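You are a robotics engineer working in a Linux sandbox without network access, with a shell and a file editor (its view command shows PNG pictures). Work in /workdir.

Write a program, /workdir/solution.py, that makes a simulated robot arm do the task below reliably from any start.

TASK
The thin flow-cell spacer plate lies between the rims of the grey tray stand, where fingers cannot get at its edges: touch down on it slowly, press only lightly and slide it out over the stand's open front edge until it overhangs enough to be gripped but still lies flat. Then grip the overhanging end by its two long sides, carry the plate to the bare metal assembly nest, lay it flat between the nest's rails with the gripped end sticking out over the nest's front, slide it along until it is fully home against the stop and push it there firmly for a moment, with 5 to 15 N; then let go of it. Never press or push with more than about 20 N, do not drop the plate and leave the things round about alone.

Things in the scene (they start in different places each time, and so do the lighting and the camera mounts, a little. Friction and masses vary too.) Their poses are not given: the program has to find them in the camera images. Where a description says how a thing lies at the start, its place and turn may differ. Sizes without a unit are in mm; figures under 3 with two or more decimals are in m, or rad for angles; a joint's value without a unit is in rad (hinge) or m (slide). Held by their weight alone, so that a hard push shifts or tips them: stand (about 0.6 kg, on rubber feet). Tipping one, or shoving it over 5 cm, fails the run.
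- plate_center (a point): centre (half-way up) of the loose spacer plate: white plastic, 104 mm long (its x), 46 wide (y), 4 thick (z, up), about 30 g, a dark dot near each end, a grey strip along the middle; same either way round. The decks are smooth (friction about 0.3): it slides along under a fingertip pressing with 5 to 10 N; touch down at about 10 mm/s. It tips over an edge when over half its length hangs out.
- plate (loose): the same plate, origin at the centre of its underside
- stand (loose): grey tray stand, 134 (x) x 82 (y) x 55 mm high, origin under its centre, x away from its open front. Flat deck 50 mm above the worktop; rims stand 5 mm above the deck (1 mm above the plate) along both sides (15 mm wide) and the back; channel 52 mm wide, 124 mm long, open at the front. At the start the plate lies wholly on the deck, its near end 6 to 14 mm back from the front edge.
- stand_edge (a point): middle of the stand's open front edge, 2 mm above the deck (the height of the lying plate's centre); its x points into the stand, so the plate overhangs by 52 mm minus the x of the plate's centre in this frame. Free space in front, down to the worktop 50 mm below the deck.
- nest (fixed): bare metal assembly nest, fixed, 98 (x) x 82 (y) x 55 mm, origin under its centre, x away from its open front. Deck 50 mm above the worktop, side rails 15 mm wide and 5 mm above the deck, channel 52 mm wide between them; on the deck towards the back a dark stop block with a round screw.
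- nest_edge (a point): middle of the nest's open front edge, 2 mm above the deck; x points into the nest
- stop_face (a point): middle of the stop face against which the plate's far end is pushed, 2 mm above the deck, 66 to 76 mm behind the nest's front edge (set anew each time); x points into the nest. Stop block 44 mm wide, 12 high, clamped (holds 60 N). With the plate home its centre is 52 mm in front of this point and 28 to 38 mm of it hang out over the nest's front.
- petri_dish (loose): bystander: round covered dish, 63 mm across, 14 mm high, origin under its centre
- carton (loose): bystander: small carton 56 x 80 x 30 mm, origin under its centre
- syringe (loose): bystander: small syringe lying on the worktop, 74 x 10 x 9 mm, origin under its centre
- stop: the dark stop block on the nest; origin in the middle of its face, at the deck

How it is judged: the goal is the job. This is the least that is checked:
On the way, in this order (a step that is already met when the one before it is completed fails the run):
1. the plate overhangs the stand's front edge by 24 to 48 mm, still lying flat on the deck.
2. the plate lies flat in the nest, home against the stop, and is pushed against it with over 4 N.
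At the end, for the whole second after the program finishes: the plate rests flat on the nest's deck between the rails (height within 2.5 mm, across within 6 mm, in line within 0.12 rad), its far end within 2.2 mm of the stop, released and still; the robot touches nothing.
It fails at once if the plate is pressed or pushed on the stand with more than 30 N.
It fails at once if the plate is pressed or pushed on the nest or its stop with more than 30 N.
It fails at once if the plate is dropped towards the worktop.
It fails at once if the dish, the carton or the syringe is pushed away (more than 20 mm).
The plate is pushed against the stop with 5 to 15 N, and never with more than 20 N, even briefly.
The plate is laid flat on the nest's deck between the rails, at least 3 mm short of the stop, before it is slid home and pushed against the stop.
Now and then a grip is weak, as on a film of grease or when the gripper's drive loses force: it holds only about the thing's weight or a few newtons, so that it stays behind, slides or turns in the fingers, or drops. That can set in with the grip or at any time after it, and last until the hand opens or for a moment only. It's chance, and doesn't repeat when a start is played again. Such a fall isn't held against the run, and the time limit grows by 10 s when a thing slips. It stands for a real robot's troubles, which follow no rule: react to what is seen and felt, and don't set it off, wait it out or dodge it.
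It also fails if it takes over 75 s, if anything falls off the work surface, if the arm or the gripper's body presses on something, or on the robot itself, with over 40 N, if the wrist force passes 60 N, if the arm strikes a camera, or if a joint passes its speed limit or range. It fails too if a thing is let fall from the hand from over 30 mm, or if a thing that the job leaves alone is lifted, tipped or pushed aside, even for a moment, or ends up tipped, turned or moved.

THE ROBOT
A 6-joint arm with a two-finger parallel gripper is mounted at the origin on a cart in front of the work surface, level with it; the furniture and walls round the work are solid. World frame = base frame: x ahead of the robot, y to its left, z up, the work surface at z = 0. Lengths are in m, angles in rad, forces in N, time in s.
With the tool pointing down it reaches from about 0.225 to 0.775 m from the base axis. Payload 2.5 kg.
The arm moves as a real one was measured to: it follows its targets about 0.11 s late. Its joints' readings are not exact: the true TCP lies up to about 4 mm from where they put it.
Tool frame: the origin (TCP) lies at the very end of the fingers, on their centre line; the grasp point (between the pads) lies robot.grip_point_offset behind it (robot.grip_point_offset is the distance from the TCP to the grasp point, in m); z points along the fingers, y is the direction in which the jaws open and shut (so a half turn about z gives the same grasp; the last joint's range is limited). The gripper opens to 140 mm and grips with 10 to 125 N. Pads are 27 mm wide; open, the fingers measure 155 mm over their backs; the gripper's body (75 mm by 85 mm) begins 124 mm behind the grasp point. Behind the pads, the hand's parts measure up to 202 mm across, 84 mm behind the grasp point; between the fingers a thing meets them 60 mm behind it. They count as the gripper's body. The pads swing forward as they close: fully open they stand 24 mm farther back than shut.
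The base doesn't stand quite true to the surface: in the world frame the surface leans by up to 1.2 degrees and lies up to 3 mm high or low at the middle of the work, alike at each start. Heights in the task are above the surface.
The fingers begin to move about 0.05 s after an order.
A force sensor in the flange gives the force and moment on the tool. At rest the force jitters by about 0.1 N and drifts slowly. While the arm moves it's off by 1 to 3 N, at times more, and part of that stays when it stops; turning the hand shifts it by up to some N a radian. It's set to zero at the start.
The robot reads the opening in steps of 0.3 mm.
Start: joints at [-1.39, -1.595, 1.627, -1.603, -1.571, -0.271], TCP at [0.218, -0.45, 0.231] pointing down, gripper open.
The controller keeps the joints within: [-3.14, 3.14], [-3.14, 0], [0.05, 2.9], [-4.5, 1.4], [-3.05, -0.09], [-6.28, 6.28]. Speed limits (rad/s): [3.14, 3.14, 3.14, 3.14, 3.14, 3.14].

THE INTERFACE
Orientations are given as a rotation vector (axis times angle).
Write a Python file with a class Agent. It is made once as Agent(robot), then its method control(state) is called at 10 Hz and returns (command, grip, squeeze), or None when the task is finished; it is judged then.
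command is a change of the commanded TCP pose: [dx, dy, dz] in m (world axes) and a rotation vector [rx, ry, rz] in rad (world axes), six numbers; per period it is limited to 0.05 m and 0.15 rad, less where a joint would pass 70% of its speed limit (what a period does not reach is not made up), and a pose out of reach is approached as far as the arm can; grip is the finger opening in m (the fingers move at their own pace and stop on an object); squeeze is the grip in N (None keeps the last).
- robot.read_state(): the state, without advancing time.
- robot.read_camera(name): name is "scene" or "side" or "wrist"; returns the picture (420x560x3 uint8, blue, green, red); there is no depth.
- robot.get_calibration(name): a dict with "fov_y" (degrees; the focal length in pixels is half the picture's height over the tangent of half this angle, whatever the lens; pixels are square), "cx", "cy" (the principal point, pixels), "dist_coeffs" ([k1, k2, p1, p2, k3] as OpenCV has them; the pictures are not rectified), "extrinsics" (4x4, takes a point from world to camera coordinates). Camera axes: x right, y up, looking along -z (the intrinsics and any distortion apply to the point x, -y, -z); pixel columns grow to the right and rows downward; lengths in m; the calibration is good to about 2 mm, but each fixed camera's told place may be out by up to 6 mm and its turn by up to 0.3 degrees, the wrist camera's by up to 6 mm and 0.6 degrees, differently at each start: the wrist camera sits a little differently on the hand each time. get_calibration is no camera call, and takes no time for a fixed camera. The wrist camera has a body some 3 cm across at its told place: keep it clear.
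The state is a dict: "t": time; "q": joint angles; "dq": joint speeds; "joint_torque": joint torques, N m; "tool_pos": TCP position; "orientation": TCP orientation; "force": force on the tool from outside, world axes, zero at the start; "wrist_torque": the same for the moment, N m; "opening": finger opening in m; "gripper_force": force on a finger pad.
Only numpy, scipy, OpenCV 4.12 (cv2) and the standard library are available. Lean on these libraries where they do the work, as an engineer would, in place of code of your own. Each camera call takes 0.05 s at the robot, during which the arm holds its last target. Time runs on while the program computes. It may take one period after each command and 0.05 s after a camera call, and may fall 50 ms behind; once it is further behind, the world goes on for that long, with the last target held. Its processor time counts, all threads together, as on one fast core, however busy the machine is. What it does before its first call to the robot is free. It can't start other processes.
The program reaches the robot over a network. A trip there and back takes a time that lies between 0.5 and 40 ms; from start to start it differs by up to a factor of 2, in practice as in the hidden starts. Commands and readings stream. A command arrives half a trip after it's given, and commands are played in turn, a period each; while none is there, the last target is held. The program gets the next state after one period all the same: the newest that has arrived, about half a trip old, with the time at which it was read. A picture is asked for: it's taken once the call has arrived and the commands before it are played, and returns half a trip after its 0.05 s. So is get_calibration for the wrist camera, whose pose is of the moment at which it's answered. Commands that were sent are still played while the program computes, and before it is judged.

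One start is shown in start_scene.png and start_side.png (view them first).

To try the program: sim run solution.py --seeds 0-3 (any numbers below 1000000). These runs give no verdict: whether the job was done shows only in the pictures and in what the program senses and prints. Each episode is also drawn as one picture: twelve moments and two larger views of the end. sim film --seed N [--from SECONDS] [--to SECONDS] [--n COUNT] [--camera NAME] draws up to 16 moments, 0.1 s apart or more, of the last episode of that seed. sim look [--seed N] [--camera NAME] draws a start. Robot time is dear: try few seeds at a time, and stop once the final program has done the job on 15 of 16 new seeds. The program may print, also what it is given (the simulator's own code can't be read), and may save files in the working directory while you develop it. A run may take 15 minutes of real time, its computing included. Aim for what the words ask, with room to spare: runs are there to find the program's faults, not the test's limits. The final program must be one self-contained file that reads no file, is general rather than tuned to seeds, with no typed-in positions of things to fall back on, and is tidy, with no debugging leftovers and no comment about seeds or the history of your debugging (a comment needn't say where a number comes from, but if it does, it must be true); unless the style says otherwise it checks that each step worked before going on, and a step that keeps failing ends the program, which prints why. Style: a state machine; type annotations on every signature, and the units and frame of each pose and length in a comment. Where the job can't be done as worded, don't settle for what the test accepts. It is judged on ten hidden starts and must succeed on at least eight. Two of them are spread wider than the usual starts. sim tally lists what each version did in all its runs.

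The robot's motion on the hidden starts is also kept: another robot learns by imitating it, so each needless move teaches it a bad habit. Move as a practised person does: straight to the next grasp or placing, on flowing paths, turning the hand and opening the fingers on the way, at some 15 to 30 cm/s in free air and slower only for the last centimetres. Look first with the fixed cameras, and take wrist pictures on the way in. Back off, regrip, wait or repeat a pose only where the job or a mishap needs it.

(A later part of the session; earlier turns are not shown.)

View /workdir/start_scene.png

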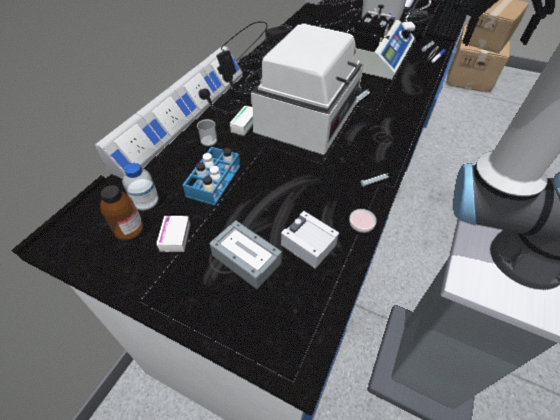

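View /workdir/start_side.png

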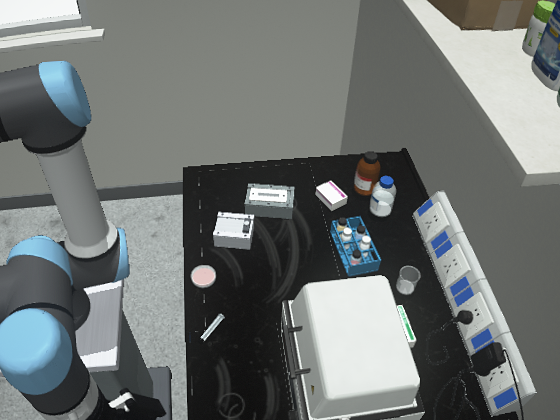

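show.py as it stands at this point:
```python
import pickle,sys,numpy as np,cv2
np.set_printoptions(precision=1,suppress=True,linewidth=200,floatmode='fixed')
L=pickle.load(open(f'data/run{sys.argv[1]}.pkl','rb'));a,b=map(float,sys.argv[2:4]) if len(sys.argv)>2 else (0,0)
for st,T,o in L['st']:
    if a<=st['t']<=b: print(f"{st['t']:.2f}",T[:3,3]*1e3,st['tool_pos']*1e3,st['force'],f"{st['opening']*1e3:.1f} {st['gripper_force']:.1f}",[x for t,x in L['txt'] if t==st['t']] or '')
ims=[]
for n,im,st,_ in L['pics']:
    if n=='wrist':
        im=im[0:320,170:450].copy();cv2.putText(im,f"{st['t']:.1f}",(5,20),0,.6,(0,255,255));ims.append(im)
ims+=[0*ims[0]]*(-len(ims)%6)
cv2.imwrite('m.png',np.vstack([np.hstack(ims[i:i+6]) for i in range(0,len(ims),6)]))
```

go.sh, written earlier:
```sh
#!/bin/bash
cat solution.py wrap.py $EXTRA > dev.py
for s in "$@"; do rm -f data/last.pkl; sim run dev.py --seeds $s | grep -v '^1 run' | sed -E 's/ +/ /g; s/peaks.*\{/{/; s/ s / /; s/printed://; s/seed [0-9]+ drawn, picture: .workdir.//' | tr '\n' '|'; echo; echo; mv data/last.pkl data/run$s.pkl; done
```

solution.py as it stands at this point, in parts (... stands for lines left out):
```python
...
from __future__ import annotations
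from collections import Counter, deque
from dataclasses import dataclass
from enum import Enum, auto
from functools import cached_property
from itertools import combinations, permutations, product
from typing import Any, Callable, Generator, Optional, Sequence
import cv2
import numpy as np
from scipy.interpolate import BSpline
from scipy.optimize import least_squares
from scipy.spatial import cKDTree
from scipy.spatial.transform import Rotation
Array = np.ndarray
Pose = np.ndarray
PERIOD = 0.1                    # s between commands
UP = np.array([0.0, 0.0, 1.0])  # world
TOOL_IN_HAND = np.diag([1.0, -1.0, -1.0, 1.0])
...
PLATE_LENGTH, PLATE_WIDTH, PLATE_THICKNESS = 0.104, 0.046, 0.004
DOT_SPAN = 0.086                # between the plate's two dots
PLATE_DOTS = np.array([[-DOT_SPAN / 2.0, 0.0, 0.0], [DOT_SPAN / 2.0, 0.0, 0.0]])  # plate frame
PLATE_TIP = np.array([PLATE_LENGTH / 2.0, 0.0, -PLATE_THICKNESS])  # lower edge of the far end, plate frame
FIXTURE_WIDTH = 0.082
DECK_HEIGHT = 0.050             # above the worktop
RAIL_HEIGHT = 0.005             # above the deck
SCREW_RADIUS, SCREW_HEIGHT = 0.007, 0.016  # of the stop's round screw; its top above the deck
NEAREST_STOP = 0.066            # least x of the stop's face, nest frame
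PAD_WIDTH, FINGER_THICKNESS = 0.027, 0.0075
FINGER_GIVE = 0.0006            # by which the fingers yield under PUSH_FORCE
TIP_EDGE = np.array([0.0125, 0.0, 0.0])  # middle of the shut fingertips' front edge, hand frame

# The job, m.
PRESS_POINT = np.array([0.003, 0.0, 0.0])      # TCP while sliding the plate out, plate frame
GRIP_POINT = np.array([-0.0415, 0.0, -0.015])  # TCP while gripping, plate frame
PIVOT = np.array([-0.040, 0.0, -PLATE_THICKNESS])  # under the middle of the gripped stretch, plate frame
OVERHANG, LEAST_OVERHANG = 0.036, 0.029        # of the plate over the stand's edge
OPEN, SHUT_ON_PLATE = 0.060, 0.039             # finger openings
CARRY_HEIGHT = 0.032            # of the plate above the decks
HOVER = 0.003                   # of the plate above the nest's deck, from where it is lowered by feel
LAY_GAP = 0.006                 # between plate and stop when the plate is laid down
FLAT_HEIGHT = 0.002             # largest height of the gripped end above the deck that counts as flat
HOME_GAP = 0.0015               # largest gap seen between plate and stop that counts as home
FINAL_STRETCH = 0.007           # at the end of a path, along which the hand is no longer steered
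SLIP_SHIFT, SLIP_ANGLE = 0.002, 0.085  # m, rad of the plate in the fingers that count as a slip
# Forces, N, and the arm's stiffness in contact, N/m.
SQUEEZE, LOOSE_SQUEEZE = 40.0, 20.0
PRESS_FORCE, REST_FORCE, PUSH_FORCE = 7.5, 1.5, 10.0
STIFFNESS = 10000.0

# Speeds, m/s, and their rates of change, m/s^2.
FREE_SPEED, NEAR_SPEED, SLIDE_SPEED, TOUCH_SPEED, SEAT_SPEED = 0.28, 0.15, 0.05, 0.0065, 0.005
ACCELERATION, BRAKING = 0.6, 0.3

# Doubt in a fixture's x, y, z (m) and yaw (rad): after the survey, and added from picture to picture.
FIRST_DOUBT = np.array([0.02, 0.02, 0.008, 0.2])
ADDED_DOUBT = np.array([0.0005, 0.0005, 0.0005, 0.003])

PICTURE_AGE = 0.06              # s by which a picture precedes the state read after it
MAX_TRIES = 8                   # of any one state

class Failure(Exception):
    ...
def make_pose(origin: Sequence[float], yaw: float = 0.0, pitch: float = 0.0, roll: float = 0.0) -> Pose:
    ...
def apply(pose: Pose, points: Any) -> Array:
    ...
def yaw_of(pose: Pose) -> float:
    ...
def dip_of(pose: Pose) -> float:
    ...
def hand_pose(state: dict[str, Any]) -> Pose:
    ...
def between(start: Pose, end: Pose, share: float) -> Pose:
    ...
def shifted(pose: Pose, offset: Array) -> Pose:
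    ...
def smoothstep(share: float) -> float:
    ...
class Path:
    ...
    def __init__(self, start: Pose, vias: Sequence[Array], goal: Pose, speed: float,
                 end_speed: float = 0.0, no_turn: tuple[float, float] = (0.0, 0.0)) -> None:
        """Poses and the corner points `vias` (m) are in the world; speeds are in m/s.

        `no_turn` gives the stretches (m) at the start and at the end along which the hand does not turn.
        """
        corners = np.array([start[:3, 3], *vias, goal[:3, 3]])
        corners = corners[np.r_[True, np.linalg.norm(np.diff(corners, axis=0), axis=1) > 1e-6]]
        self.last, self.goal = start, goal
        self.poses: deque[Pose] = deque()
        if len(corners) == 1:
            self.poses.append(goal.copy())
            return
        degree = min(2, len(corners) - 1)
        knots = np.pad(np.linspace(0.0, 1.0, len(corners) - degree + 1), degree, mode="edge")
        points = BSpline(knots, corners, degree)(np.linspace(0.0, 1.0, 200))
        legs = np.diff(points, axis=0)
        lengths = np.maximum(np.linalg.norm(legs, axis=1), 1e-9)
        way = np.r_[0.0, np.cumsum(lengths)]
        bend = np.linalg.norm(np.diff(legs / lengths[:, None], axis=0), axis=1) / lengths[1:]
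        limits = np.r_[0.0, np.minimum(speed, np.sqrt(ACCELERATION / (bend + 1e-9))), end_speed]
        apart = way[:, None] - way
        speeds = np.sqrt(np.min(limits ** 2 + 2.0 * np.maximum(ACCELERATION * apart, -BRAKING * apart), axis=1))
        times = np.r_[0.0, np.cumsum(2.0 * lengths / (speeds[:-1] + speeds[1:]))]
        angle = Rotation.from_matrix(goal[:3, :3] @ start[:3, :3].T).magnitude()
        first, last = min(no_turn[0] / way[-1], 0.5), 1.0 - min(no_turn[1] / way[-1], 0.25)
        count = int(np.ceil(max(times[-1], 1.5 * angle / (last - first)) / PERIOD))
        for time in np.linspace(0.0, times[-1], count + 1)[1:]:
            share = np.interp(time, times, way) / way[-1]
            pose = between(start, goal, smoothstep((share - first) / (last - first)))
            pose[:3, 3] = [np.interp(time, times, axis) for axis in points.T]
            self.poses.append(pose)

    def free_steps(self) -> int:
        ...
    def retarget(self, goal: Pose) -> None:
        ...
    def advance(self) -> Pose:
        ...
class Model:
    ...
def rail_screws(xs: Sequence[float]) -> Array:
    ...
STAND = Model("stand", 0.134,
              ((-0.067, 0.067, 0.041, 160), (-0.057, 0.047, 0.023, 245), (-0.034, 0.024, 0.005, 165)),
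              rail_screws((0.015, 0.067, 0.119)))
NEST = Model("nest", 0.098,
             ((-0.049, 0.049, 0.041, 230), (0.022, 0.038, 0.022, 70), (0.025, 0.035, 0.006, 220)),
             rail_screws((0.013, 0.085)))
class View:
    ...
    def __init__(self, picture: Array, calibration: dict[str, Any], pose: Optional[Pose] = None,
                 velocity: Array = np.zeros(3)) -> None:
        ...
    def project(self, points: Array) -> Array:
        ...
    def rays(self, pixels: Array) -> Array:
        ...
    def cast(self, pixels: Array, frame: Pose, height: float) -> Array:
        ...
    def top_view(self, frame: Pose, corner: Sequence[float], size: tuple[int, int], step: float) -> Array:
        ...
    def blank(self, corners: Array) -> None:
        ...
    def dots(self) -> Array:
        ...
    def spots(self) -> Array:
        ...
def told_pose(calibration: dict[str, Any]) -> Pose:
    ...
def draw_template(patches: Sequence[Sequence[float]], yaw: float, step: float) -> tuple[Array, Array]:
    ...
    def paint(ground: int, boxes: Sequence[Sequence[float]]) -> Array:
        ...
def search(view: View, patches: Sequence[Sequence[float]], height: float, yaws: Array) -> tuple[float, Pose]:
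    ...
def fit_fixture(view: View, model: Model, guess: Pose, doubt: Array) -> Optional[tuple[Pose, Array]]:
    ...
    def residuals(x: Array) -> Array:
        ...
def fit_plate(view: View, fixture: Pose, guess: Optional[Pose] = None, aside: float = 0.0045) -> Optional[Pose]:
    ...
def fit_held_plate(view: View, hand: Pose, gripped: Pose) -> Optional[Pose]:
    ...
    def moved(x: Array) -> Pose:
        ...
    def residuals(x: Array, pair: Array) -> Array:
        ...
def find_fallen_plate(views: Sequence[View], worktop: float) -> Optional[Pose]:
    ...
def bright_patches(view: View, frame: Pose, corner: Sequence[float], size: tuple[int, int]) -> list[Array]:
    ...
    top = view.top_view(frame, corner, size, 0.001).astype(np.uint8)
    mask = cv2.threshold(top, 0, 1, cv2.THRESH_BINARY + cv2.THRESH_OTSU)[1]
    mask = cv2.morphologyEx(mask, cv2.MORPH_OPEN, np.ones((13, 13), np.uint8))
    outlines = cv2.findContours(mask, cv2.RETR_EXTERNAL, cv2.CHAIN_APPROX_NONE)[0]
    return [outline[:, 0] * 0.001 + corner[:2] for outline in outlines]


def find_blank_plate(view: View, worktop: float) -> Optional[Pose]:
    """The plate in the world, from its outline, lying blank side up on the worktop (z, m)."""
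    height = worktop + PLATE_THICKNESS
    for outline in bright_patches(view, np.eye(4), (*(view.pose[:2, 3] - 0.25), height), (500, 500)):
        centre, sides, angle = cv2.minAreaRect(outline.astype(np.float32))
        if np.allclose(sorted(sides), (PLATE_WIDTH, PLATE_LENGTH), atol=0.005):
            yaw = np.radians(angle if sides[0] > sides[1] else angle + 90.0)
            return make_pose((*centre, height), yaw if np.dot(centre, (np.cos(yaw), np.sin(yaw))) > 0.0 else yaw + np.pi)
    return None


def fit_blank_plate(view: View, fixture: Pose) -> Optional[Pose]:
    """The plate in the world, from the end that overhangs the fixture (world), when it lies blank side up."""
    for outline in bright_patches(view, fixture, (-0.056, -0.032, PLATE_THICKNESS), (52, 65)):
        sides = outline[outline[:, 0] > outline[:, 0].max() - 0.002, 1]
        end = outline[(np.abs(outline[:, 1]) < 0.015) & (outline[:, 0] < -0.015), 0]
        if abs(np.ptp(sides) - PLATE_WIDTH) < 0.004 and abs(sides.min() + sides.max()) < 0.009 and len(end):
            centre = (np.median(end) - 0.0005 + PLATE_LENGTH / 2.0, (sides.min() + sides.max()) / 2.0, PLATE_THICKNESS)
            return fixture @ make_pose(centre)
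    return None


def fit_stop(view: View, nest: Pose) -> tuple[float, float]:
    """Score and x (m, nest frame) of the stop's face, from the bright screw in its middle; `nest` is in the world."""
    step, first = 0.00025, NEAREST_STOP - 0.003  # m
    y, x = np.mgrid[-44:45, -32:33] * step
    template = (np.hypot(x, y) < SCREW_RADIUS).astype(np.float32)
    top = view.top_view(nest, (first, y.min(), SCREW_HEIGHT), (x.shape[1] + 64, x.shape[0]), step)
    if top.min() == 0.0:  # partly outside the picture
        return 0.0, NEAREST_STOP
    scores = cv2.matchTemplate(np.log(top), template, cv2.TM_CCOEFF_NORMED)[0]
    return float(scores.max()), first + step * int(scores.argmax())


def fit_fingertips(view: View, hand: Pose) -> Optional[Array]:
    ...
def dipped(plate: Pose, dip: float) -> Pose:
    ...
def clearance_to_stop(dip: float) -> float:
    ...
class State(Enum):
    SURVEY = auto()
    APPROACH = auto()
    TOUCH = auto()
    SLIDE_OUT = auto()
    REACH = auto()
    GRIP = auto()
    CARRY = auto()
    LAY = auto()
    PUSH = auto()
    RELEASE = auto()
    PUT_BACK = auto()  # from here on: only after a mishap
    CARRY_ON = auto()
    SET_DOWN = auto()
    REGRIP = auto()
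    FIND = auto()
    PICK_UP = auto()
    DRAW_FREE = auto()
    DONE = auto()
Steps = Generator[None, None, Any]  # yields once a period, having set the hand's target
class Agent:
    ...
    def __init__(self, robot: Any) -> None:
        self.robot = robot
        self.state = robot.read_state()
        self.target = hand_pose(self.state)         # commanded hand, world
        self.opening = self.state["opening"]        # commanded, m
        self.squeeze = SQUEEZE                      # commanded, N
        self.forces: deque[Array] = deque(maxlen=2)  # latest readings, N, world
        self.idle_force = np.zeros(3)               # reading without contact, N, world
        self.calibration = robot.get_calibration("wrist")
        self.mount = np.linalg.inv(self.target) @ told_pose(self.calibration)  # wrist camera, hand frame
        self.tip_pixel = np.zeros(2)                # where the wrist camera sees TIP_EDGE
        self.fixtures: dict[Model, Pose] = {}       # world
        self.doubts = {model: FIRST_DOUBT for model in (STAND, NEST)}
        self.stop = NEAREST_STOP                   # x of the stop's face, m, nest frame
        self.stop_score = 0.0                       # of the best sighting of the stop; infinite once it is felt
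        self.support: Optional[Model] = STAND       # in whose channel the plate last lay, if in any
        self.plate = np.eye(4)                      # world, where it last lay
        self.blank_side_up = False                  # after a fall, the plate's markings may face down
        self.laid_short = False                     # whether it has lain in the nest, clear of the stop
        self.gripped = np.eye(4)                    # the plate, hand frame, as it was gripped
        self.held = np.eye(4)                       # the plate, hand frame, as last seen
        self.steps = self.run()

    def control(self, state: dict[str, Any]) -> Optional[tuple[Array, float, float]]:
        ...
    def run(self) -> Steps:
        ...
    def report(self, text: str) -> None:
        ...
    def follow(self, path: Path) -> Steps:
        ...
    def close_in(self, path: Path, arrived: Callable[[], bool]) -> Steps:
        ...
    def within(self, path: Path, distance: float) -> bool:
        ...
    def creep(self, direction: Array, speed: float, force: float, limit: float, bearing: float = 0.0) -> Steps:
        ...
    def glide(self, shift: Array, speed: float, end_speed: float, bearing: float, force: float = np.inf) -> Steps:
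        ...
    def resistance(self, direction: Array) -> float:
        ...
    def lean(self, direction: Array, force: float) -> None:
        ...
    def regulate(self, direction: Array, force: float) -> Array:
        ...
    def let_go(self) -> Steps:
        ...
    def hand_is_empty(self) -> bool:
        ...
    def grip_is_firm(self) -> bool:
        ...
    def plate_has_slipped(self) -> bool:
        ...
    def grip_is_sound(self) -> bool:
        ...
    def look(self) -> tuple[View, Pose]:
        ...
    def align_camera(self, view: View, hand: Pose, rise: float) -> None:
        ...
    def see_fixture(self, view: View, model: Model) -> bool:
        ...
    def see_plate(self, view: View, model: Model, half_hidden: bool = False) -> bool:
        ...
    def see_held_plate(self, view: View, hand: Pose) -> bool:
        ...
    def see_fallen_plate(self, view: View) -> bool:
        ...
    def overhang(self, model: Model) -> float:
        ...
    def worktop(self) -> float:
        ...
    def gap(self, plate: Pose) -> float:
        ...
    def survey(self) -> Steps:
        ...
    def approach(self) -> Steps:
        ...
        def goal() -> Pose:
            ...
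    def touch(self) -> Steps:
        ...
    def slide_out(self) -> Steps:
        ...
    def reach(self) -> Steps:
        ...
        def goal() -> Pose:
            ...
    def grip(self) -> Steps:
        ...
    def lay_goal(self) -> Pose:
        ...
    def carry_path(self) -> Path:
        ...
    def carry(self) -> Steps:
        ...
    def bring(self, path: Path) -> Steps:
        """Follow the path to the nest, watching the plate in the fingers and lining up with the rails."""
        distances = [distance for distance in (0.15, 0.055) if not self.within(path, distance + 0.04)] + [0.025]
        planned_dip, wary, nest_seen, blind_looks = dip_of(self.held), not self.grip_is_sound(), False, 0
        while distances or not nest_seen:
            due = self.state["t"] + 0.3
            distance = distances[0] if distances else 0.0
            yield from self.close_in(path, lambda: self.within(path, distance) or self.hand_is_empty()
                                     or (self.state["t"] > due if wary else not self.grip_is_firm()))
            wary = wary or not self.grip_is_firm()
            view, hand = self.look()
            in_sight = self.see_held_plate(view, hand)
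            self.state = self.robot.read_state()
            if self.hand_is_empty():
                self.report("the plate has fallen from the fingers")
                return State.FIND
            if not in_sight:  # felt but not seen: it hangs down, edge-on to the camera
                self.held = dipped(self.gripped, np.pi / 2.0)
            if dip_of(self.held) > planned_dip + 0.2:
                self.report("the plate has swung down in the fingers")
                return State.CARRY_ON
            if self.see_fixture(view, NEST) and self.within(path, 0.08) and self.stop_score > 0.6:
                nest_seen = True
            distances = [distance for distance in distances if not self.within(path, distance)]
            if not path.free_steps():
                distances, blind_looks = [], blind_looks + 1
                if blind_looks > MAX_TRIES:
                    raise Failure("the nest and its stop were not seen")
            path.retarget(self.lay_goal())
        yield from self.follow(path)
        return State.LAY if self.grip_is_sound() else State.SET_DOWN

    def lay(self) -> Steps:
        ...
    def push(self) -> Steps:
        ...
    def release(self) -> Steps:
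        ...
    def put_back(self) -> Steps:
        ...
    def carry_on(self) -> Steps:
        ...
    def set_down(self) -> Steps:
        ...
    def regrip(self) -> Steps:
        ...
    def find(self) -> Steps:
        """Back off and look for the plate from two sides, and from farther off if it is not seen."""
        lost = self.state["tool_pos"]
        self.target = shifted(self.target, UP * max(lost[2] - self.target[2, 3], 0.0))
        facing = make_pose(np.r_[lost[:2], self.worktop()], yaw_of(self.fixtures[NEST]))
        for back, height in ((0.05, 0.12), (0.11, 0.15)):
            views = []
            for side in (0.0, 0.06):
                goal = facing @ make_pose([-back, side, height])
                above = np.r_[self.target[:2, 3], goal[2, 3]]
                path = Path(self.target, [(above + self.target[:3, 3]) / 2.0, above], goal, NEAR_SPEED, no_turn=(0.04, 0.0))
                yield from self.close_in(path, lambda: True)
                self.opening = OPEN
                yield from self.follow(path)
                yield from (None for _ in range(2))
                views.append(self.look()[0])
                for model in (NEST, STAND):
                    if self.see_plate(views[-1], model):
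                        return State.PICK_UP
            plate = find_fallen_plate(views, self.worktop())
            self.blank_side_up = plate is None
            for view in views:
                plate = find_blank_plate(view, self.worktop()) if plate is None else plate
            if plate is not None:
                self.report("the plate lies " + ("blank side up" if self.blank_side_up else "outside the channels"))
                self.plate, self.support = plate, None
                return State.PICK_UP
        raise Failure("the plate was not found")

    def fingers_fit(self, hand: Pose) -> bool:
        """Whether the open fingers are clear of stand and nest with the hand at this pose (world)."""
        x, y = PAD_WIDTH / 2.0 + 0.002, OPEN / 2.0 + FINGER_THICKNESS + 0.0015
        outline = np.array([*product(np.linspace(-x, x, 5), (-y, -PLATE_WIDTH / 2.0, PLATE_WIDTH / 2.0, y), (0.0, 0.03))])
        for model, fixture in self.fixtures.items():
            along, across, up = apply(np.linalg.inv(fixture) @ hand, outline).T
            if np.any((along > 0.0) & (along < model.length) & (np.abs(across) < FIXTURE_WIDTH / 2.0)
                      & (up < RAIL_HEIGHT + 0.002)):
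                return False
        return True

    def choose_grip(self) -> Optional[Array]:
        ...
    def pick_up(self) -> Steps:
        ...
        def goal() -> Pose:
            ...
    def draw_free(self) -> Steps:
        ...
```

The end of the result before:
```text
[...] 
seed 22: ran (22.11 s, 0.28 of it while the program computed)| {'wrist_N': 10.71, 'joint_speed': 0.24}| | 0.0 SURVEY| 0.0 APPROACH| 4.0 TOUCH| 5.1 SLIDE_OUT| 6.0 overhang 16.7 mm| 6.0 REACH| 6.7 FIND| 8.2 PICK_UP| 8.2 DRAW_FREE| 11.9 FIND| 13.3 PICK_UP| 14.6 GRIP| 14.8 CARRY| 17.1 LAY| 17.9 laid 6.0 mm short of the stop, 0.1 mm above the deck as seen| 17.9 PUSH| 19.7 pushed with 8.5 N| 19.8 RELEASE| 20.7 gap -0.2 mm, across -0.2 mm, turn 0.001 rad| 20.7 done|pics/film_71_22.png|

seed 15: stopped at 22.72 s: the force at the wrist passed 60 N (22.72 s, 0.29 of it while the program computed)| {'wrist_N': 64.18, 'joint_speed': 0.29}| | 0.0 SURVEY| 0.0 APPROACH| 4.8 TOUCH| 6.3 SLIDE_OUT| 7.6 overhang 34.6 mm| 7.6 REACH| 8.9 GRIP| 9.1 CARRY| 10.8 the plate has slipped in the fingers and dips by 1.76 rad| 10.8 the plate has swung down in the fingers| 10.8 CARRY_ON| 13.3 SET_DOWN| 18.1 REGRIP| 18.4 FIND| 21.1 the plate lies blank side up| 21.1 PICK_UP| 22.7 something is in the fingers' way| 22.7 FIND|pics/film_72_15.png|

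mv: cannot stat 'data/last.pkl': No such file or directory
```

```bash
cd /workdir; sim film --seed 15 --from 13 --to 22.7 --n 16 --camera wrist; python3 show.py 9 21.5 22.8; python3 -c "
import cv2;m=cv2.imread('m.png');cv2.imwrite('m.png',m[320:1280])"; ls -t pics | head -1
```

View /workdir/m.png

```text
picture: /workdir/pics/part_0_15.png
21.59 [403.3 269.1  26.1] [403.5 269.2  55.1] [-1.0  1.7 -0.1] 60.0 0.0 
21.69 [402.9 268.9  15.7] [403.4 269.2  40.8] [-1.5  2.1 -0.8] 60.0 0.0 
21.86 [402.9 268.9   8.1] [403.2 269.1  25.3] [-1.3  2.3  0.4] 60.0 0.0 
21.96 [402.9 268.9   3.3] [403.1 269.0  16.9] [-1.4  1.9  0.1] 60.0 0.0 
22.06 [402.9 268.9   1.3] [402.9 268.9   9.3] [-0.8  1.8 -0.1] 60.0 0.0 
22.16 [402.9 268.9   8.7] [404.1 270.2   6.0] [-11.3  12.9  46.8] 60.0 23.8 ["something is in the fingers' way", 'FIND']
22.26 [402.9 268.9  16.7] [403.1 269.2   3.7] [-2.1  2.3 -3.0] 60.0 0.0 
22.36 [402.9 268.9  29.6] [402.8 268.9   8.3] [-0.9  2.1 -1.0] 60.0 0.0 
22.46 [402.9 268.9  43.7] [402.8 268.9  16.6] [-0.6  1.9 -1.1] 60.0 0.0 
22.56 [402.9 268.9  57.8] [402.9 268.9  28.6] [ 0.0  2.1 -1.3] 60.0 0.0 
22.66 [402.9 268.9  71.9] [403.0 269.0  42.4] [-1.1  2.1 -1.2] 60.0 0.0 
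22.76 [402.9 268.9  86.0] [403.1 269.0  56.4] [-0.8  1.6 -0.0] 60.0 0.0 
part_0_15.png
```

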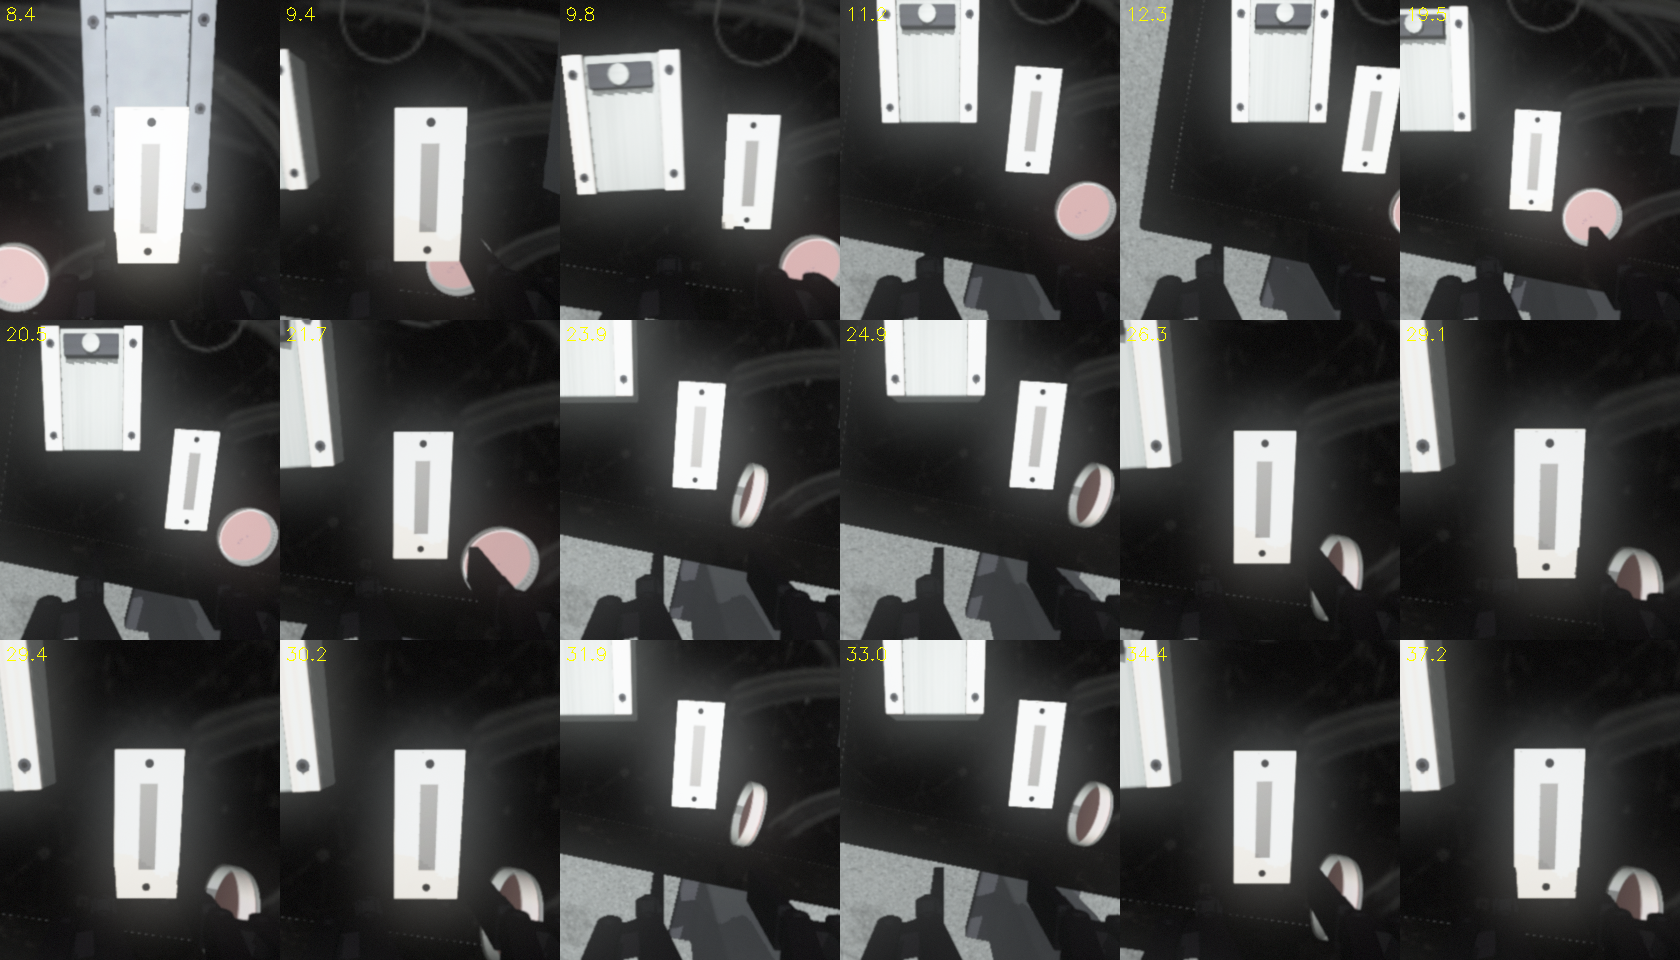

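View /workdir/pics/part_0_15.png

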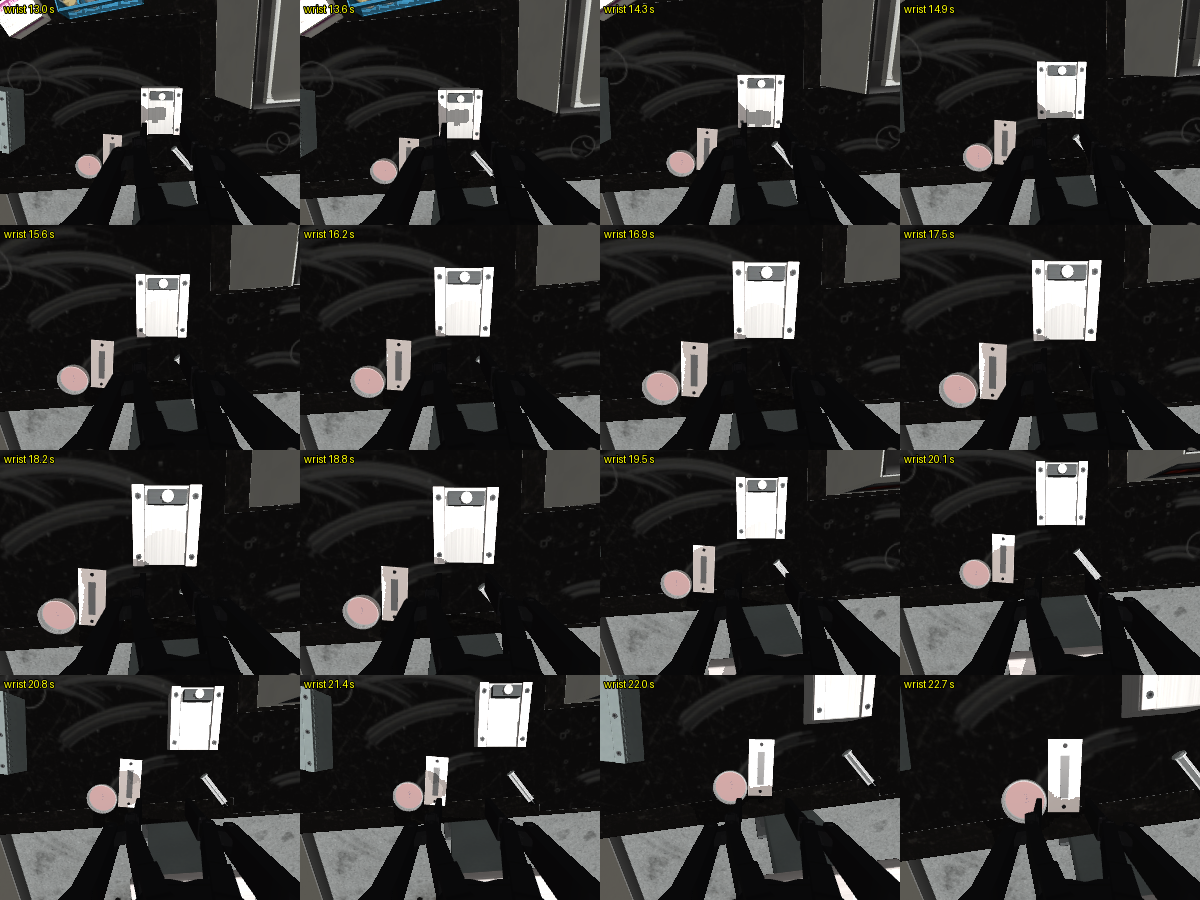

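```bash
cd /workdir; python3 - <<'E'
s=open('solution.py').read()
def rep(a,b,new):
    global s
    i=s.index(a);j=s.index(b,i) if b else len(s);s=s[:i]+new+s[j:]
def sub(a,b):
    global s
    assert a in s,a
    s=s.replace(a,b)
rep('        limits = np.r_[0.0','            pose[:3, 3] = [np.interp','''        limits = np.r_[0.0, np.minimum(speed, np.sqrt(ACCELERATION / (bend + 1e-9))), end_speed]
        first, last = min(no_turn[0], 0.5 * way[-1]), max(way[-1] - no_turn[1], 0.75 * way[-1])  # m along the way
        angle = Rotation.from_matrix(goal[:3, :3] @ start[:3, :3].T).magnitude()
        turning = (way >= first) & (way <= last)
        limits[turning] = np.minimum(limits[turning], TURN_SPEED * (last - first) / (1.5 * angle + 1e-9))
        apart = way[:, None] - way
        speeds = np.sqrt(np.min(limits ** 2 + 2.0 * np.maximum(ACCELERATION * apart, -BRAKING * apart), axis=1))
        times = np.r_[0.0, np.cumsum(2.0 * lengths / (speeds[:-1] + speeds[1:]))]
        for time in np.linspace(0.0, times[-1], int(np.ceil(times[-1] / PERIOD)) + 1)[1:]:
            pose = between(start, goal, smoothstep((np.interp(time, times, way) - first) / (last - first)))
''')
sub("ACCELERATION, BRAKING = 0.6, 0.3\n","ACCELERATION, BRAKING = 0.6, 0.3\nTURN_SPEED = 1.2                # rad/s\n")
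sub('def fit_stop(','''def looks_bare(view: View, frame: Pose, x: Sequence[float], y: Sequence[float]) -> bool:
    """Whether only the dark worktop shows in a box (from, to; m) of a level frame (world) at a bystander's height."""
    top = view.top_view(frame, (min(x), min(y), 0.0), (round(np.ptp(x) * 1e3) + 1, round(np.ptp(y) * 1e3) + 1), 0.001)
    solid = cv2.morphologyEx(top, cv2.MORPH_OPEN, np.ones((3, 3), np.uint8))
    return bool(solid.max() < min(130.0, solid.min() + 55.0))


def fit_stop(''')
sub("            if self.hand_is_empty():\n                self.report(\"the plate has fallen","            if self.hand_is_empty() or (not in_sight and self.state[\"gripper_force\"] < 0.2):\n                self.report(\"the plate has fallen")
sub("        self.gripped = np.eye(4) ","        self.search_views: list[View] = []          # in which a lost plate was found\n        self.far_end_first = False                  # whether to try a fallen plate's far end before its near one\n        self.gripped = np.eye(4) ")
rep("            plate = find_fallen_plate(views","        raise Failure(\"the plate was not found",'''            found = [find_fallen_plate(views, self.worktop())] + [find_plate_outline(view, self.worktop()) for view in views]
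            plate = next((pose for pose in found if pose is not None), None)
            if plate is not None:
                self.plate, self.support, self.search_views = plate, None, views
                self.blank_side_up = not any(shows_a_dot(view, plate) for view in views)
                self.report("the plate lies outside the channels" + ", blank side up" * self.blank_side_up)
                return State.PICK_UP
''')
sub("def find_blank_plate","def find_plate_outline")
sub("from its outline, lying blank side up on the worktop (z, m).","from its outline, lying either side up on the worktop (z, m).")
sub("def fit_blank_plate(",'''def shows_a_dot(view: View, plate: Pose) -> bool:
    """Whether a dot is seen where the plate (world) has one."""
    return bool(np.any(np.linalg.norm(view.cast(view.dots, plate, 0.0)[:, None] - PLATE_DOTS, axis=2) < 0.004))


def fit_blank_plate(''')
rep('    def fingers_fit(',None,'''    def is_bare(self, pose: Pose, x: Sequence[float], y: Sequence[float]) -> bool:
        """Whether the search saw nothing on the worktop in a box (from, to; m) in the frame of a pose (world)."""
        frame = make_pose(np.r_[pose[:2, 3], self.worktop() + 0.006], yaw_of(pose))
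        return all(looks_bare(view, frame, x, y) for view in self.search_views)

    def fingers_fit(self, point: Array, plate: Pose) -> bool:
        """Whether there is room for the open fingers with the TCP at a point (m) in the frame of the plate (world)."""
        hand = plate @ make_pose(point)
        x, y = PAD_WIDTH / 2.0 + 0.002, OPEN / 2.0 + FINGER_THICKNESS + 0.0015  # half their outline, m, hand frame
        outline = np.array([*product(np.linspace(-x, x, 5), (-y, -PLATE_WIDTH / 2.0, PLATE_WIDTH / 2.0, y), (0.0, 0.03))])
        for model, fixture in self.fixtures.items():
            along, across, up = apply(np.linalg.inv(fixture) @ hand, outline).T
            if np.any((along > 0.0) & (along < model.length) & (np.abs(across) < FIXTURE_WIDTH / 2.0)
                      & (up < RAIL_HEIGHT + 0.002)):
                return False
        beside = PLATE_WIDTH / 2.0 + 0.003
        return hand[2, 3] > self.worktop() + BYSTANDER_HEIGHT or all(
            self.is_bare(hand, (-x - 0.003, x + 0.003), (side * beside - point[1], side * (y + 0.004))) for side in (-1, 1))

    def choose_grip(self) -> Optional[Array]:
        """Where the TCP can go to grip the plate (m, plate frame); turns that frame about to use the other end."""
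        if self.support is not None:
            return GRIP_POINT if self.support is NEST or self.overhang(STAND) > LEAST_OVERHANG else None
        ends = [self.plate, self.plate @ make_pose(np.zeros(3), np.pi)]
        for plate, outward, aside in product(ends[::-1] if self.far_end_first else ends,
                                             (0.0, 0.005, 0.010), (0.0, 0.004, -0.004)):
            point = GRIP_POINT + [-outward, aside, 0.0]
            if self.fingers_fit(point, plate):
                self.plate = plate
                return point
        return None

    def pick_up(self) -> Steps:
        """Come down over a free end of the plate; near the worktop, go by feel."""
        point = self.choose_grip()
        if point is None:
            return State.DRAW_FREE
        tips = apply(self.plate, point + np.outer((-0.5, 0.5), (PAD_WIDTH, 0.0, 0.0)))[:, 2].min() - self.worktop()
        down = -self.plate[:3, 2]
        short = max(BYSTANDER_HEIGHT - tips, 0.0) / -down[2]  # m before that point, from where the hand goes by feel

        def goal() -> Pose:
            return self.plate @ make_pose(point + UP * short)

        end = goal()[:3, 3]
        path = Path(self.target, [np.r_[end[:2], self.target[2, 3]], end - 0.04 * down], goal(), NEAR_SPEED,
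                    TOUCH_SPEED, (0.0, 0.06))
        yield from self.close_in(path, lambda: self.within(path, 0.03))
        view, _ = self.look()
        if self.see_fallen_plate(view) if self.support is None else self.see_plate(view, self.support):
            path.retarget(goal())
        yield from self.follow(path)
        free = min(short, BYSTANDER_HEIGHT / -down[2])  # m until the fingertips are just above the worktop
        if (yield from self.creep(down, 1.5 * TOUCH_SPEED, 2.5, free)):
            self.report("something is in the fingers' way")
            self.far_end_first = not self.far_end_first
            return State.FIND
        if (yield from self.creep(down, SEAT_SPEED / 2.0, 2.5, min(short - free, 0.009))):
            self.lean(-down, 0.002 * STIFFNESS)  # the pads swing forward as they close
        yield
        self.idle_force = np.mean(self.forces, axis=0)
        return State.GRIP

    def way_out(self) -> Array:
        """A shift (m, world) that takes the plate to a fixture's front edge, or else over bare worktop."""
        for model, fixture in self.fixtures.items():
            along, across, up = apply(np.linalg.inv(fixture), self.plate[:3, 3])
            if 0.0 < along < model.length and abs(across) < FIXTURE_WIDTH / 2.0 and up > 0.0:
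                return fixture[:3, :3] @ [PLATE_LENGTH / 2.0 - OVERHANG - along, -across, 0.0]
        x, y, way = PLATE_LENGTH / 2.0 + 0.004, PLATE_WIDTH / 2.0 + 0.004, 0.03  # m, plate frame
        for shift, box in (((0.0, way), ((-x, x), (y, y + way))), ((0.0, -way), ((-x, x), (-y - way, -y))),
                           ((-way, 0.0), ((-x - way, -x), (-y, y))), ((way, 0.0), ((x, x + way), (-y, y)))):
            if self.is_bare(self.plate, *box):
                return make_pose(np.zeros(3), yaw_of(self.plate))[:3, :2] @ shift
        raise Failure("the plate lies where the fingers cannot get at it")

    def draw_free(self) -> Steps:
        """With the shut fingertips, draw a plate that cannot be gripped to where it can."""
        shift = self.way_out()
        goal = make_pose(apply(self.plate, PRESS_POINT) + UP * 0.005, yaw_of(self.plate))
        level = max(self.target[2, 3], self.worktop() + DECK_HEIGHT + CARRY_HEIGHT)
        start, end = self.target[:2, 3], goal[:2, 3]
        vias = [np.r_[start, max(level - 0.01, self.target[2, 3])], np.r_[start, level],
                np.r_[end, level], np.r_[end, level - 0.01]]
        path = Path(self.target, vias, goal, NEAR_SPEED, TOUCH_SPEED, (0.03, 0.04))
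        yield from self.close_in(path, lambda: self.state["tool_pos"][2] > goal[2, 3] + 0.005)
        self.opening = 0.0
        yield from self.follow(path)
        if (yield from self.creep(-UP, SEAT_SPEED, 2.0, 0.012)):
            self.lean(-UP, PRESS_FORCE)
            self.idle_force[:2] = self.forces[0][:2]
            yield
            yield from self.glide(shift, SLIDE_SPEED / 2.0, 0.0, PRESS_FORCE, 12.0)
        return State.FIND
''')
sub("FINGER_GIVE =","BYSTANDER_HEIGHT = 0.017        # above the worktop, clear of the dish and the syringe\nFINGER_GIVE =")
open('solution.py','w').write(s)
E
e(){ echo "{\"state\":\"$2\",\"at\":$3,\"for\":$4,\"open\":$5}" > emu.json; EXTRA="emu.py $6" ./go.sh $1; }
e 15 CARRY 1.2 0.7 0.04598;python3 show.py 15; cp m.png m1.png;  e 9 CARRY 1.2 0.15 0.05 x2.py; python3 show.py 9;  python3 -c "
import cv2,numpy as np
cv2.imwrite('m.png',np.vstack([cv2.imread(f)[320:1280] for f in('m1.png','m.png')]))"; e 13 CARRY 0.85 0.15 0.05;  e 7 CARRY 0.7 0.15 0.05; e 19 CARRY 1.2 20 0.04593
```

View /workdir/m.png

```text
seed 15: ran (30.53 s, 0.28 of it while the program computed)| {'wrist_N': 14.14, 'joint_speed': 0.29}| | 0.0 SURVEY| 0.0 APPROACH| 4.8 TOUCH| 6.3 SLIDE_OUT| 7.6 overhang 34.6 mm| 7.6 REACH| 8.9 GRIP| 9.1 CARRY| 10.8 the plate has slipped in the fingers and dips by 1.76 rad| 10.8 the plate has swung down in the fingers| 10.8 CARRY_ON| 13.3 SET_DOWN| 13.8 REGRIP| 14.1 FIND| 16.4 the plate lies outside the channels, blank side up| 16.4 PICK_UP| 21.3 GRIP| 21.5 CARRY| 23.6 SET_DOWN| 24.8 REGRIP| 25.6 GRIP| 25.8 PUSH| 28.2 pushed with 8.9 N| 28.3 RELEASE| 29.2 gap -0.3 mm, across 0.5 mm, turn 0.000 rad| 29.2 done|pics/film_73_15.png|

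seed 9: ran (42.03 s, 0.44 of it while the program computed)| {'wrist_N': 14.05, 'joint_speed': 0.39}| | 0.0 SURVEY| 0.0 APPROACH| 4.0 TOUCH| 5.4 SLIDE_OUT| 6.7 overhang 34.8 mm| 6.7 REACH| 7.9 GRIP| 8.1 CARRY| 9.9 the plate has fallen from the fingers| 9.9 FIND| 12.3 the plate lies outside the channels| 12.3 PICK_UP| 12.3 DRAW_FREE| 17.6 FIND| 20.4 the plate lies outside the channels| 20.4 PICK_UP| 28.7 GRIP| 28.9 CARRY| 35.3 SET_DOWN| 36.4 REGRIP| 37.2 GRIP| 37.4 PUSH| 39.6 pushed with 8.9 N| 39.7 RELEASE| 40.6 gap -0.0 mm, across -0.1 mm, turn 0.001 rad| 40.6 done|pics/film_74_9.png|

seed 13: ran (46.26 s, 0.35 of it while the program computed)| {'wrist_N': 10.61, 'joint_speed': 0.26}| | 0.0 SURVEY| 0.0 APPROACH| 4.1 TOUCH| 5.6 SLIDE_OUT| 6.9 overhang 34.6 mm| 6.9 REACH| 8.2 GRIP| 8.4 CARRY| 9.4 the plate has slipped in the fingers and dips by 0.01 rad| 9.7 the plate has fallen from the fingers| 9.7 FIND| 12.2 the plate lies outside the channels| 12.2 PICK_UP| 14.4 something is in the fingers' way| 14.4 FIND| 17.1 the plate lies outside the channels| 17.1 PICK_UP| 19.1 something is in the fingers' way| 19.1 FIND| 21.8 the plate lies outside the channels| 21.8 PICK_UP| 23.9 something is in the fingers' way| 23.9 FIND| 26.5 the plate lies outside the channels| 26.5 PICK_UP| 28.8 something is in the fingers' way| 28.8 FIND| 31.4 the plate lies outside the channels| 31.4 PICK_UP| 37.0 GRIP| 37.2 CARRY| 39.5 SET_DOWN| 40.6 REGRIP| 41.4 GRIP| 41.6 PUSH| 43.8 pushed with 9.0 N| 43.9 RELEASE| 44.8 gap -0.0 mm, across -0.4 mm, turn 0.005 rad| 44.8 done|pics/film_75_13.png|

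seed 7: ran (28.46 s, 0.36 of it while the program computed)| {'wrist_N': 13.61, 'joint_speed': 0.25}| | 0.0 SURVEY| 0.0 APPROACH| 3.8 TOUCH| 5.2 SLIDE_OUT| 6.4 overhang 34.6 mm| 6.4 REACH| 7.7 GRIP| 7.9 CARRY| 9.1 the plate has fallen from the fingers| 9.1 FIND| 11.6 the plate lies outside the channels| 11.6 PICK_UP| 16.8 GRIP| 17.0 CARRY| 20.0 SET_DOWN| 21.1 REGRIP| 21.9 GRIP| 22.1 PUSH| 23.7 the stop was not felt| 23.7 REGRIP| 24.4 GRIP| 24.6 PUSH| 26.0 pushed with 9.0 N| 26.1 RELEASE| 27.0 gap 0.1 mm, across 0.0 mm, turn 0.006 rad| 27.0 done|pics/film_76_7.png|

seed 19: ran (21.37 s, 0.24 of it while the program computed)| {'wrist_N': 11.7, 'joint_speed': 0.24}| | 0.0 SURVEY| 0.0 APPROACH| 3.6 TOUCH| 4.8 SLIDE_OUT| 6.2 overhang 34.6 mm| 6.2 REACH| 7.4 GRIP| 7.6 CARRY| 9.4 the plate has slipped in the fingers and dips by 1.08 rad| 9.5 the plate has swung down in the fingers| 9.5 CARRY_ON| 11.8 SET_DOWN| 15.8 REGRIP| 16.4 GRIP| 16.6 PUSH| 19.0 pushed with 9.1 N| 19.1 RELEASE| 20.0 gap 0.0 mm, across 0.8 mm, turn -0.005 rad| 20.0 done|pics/film_77_19.png|
```

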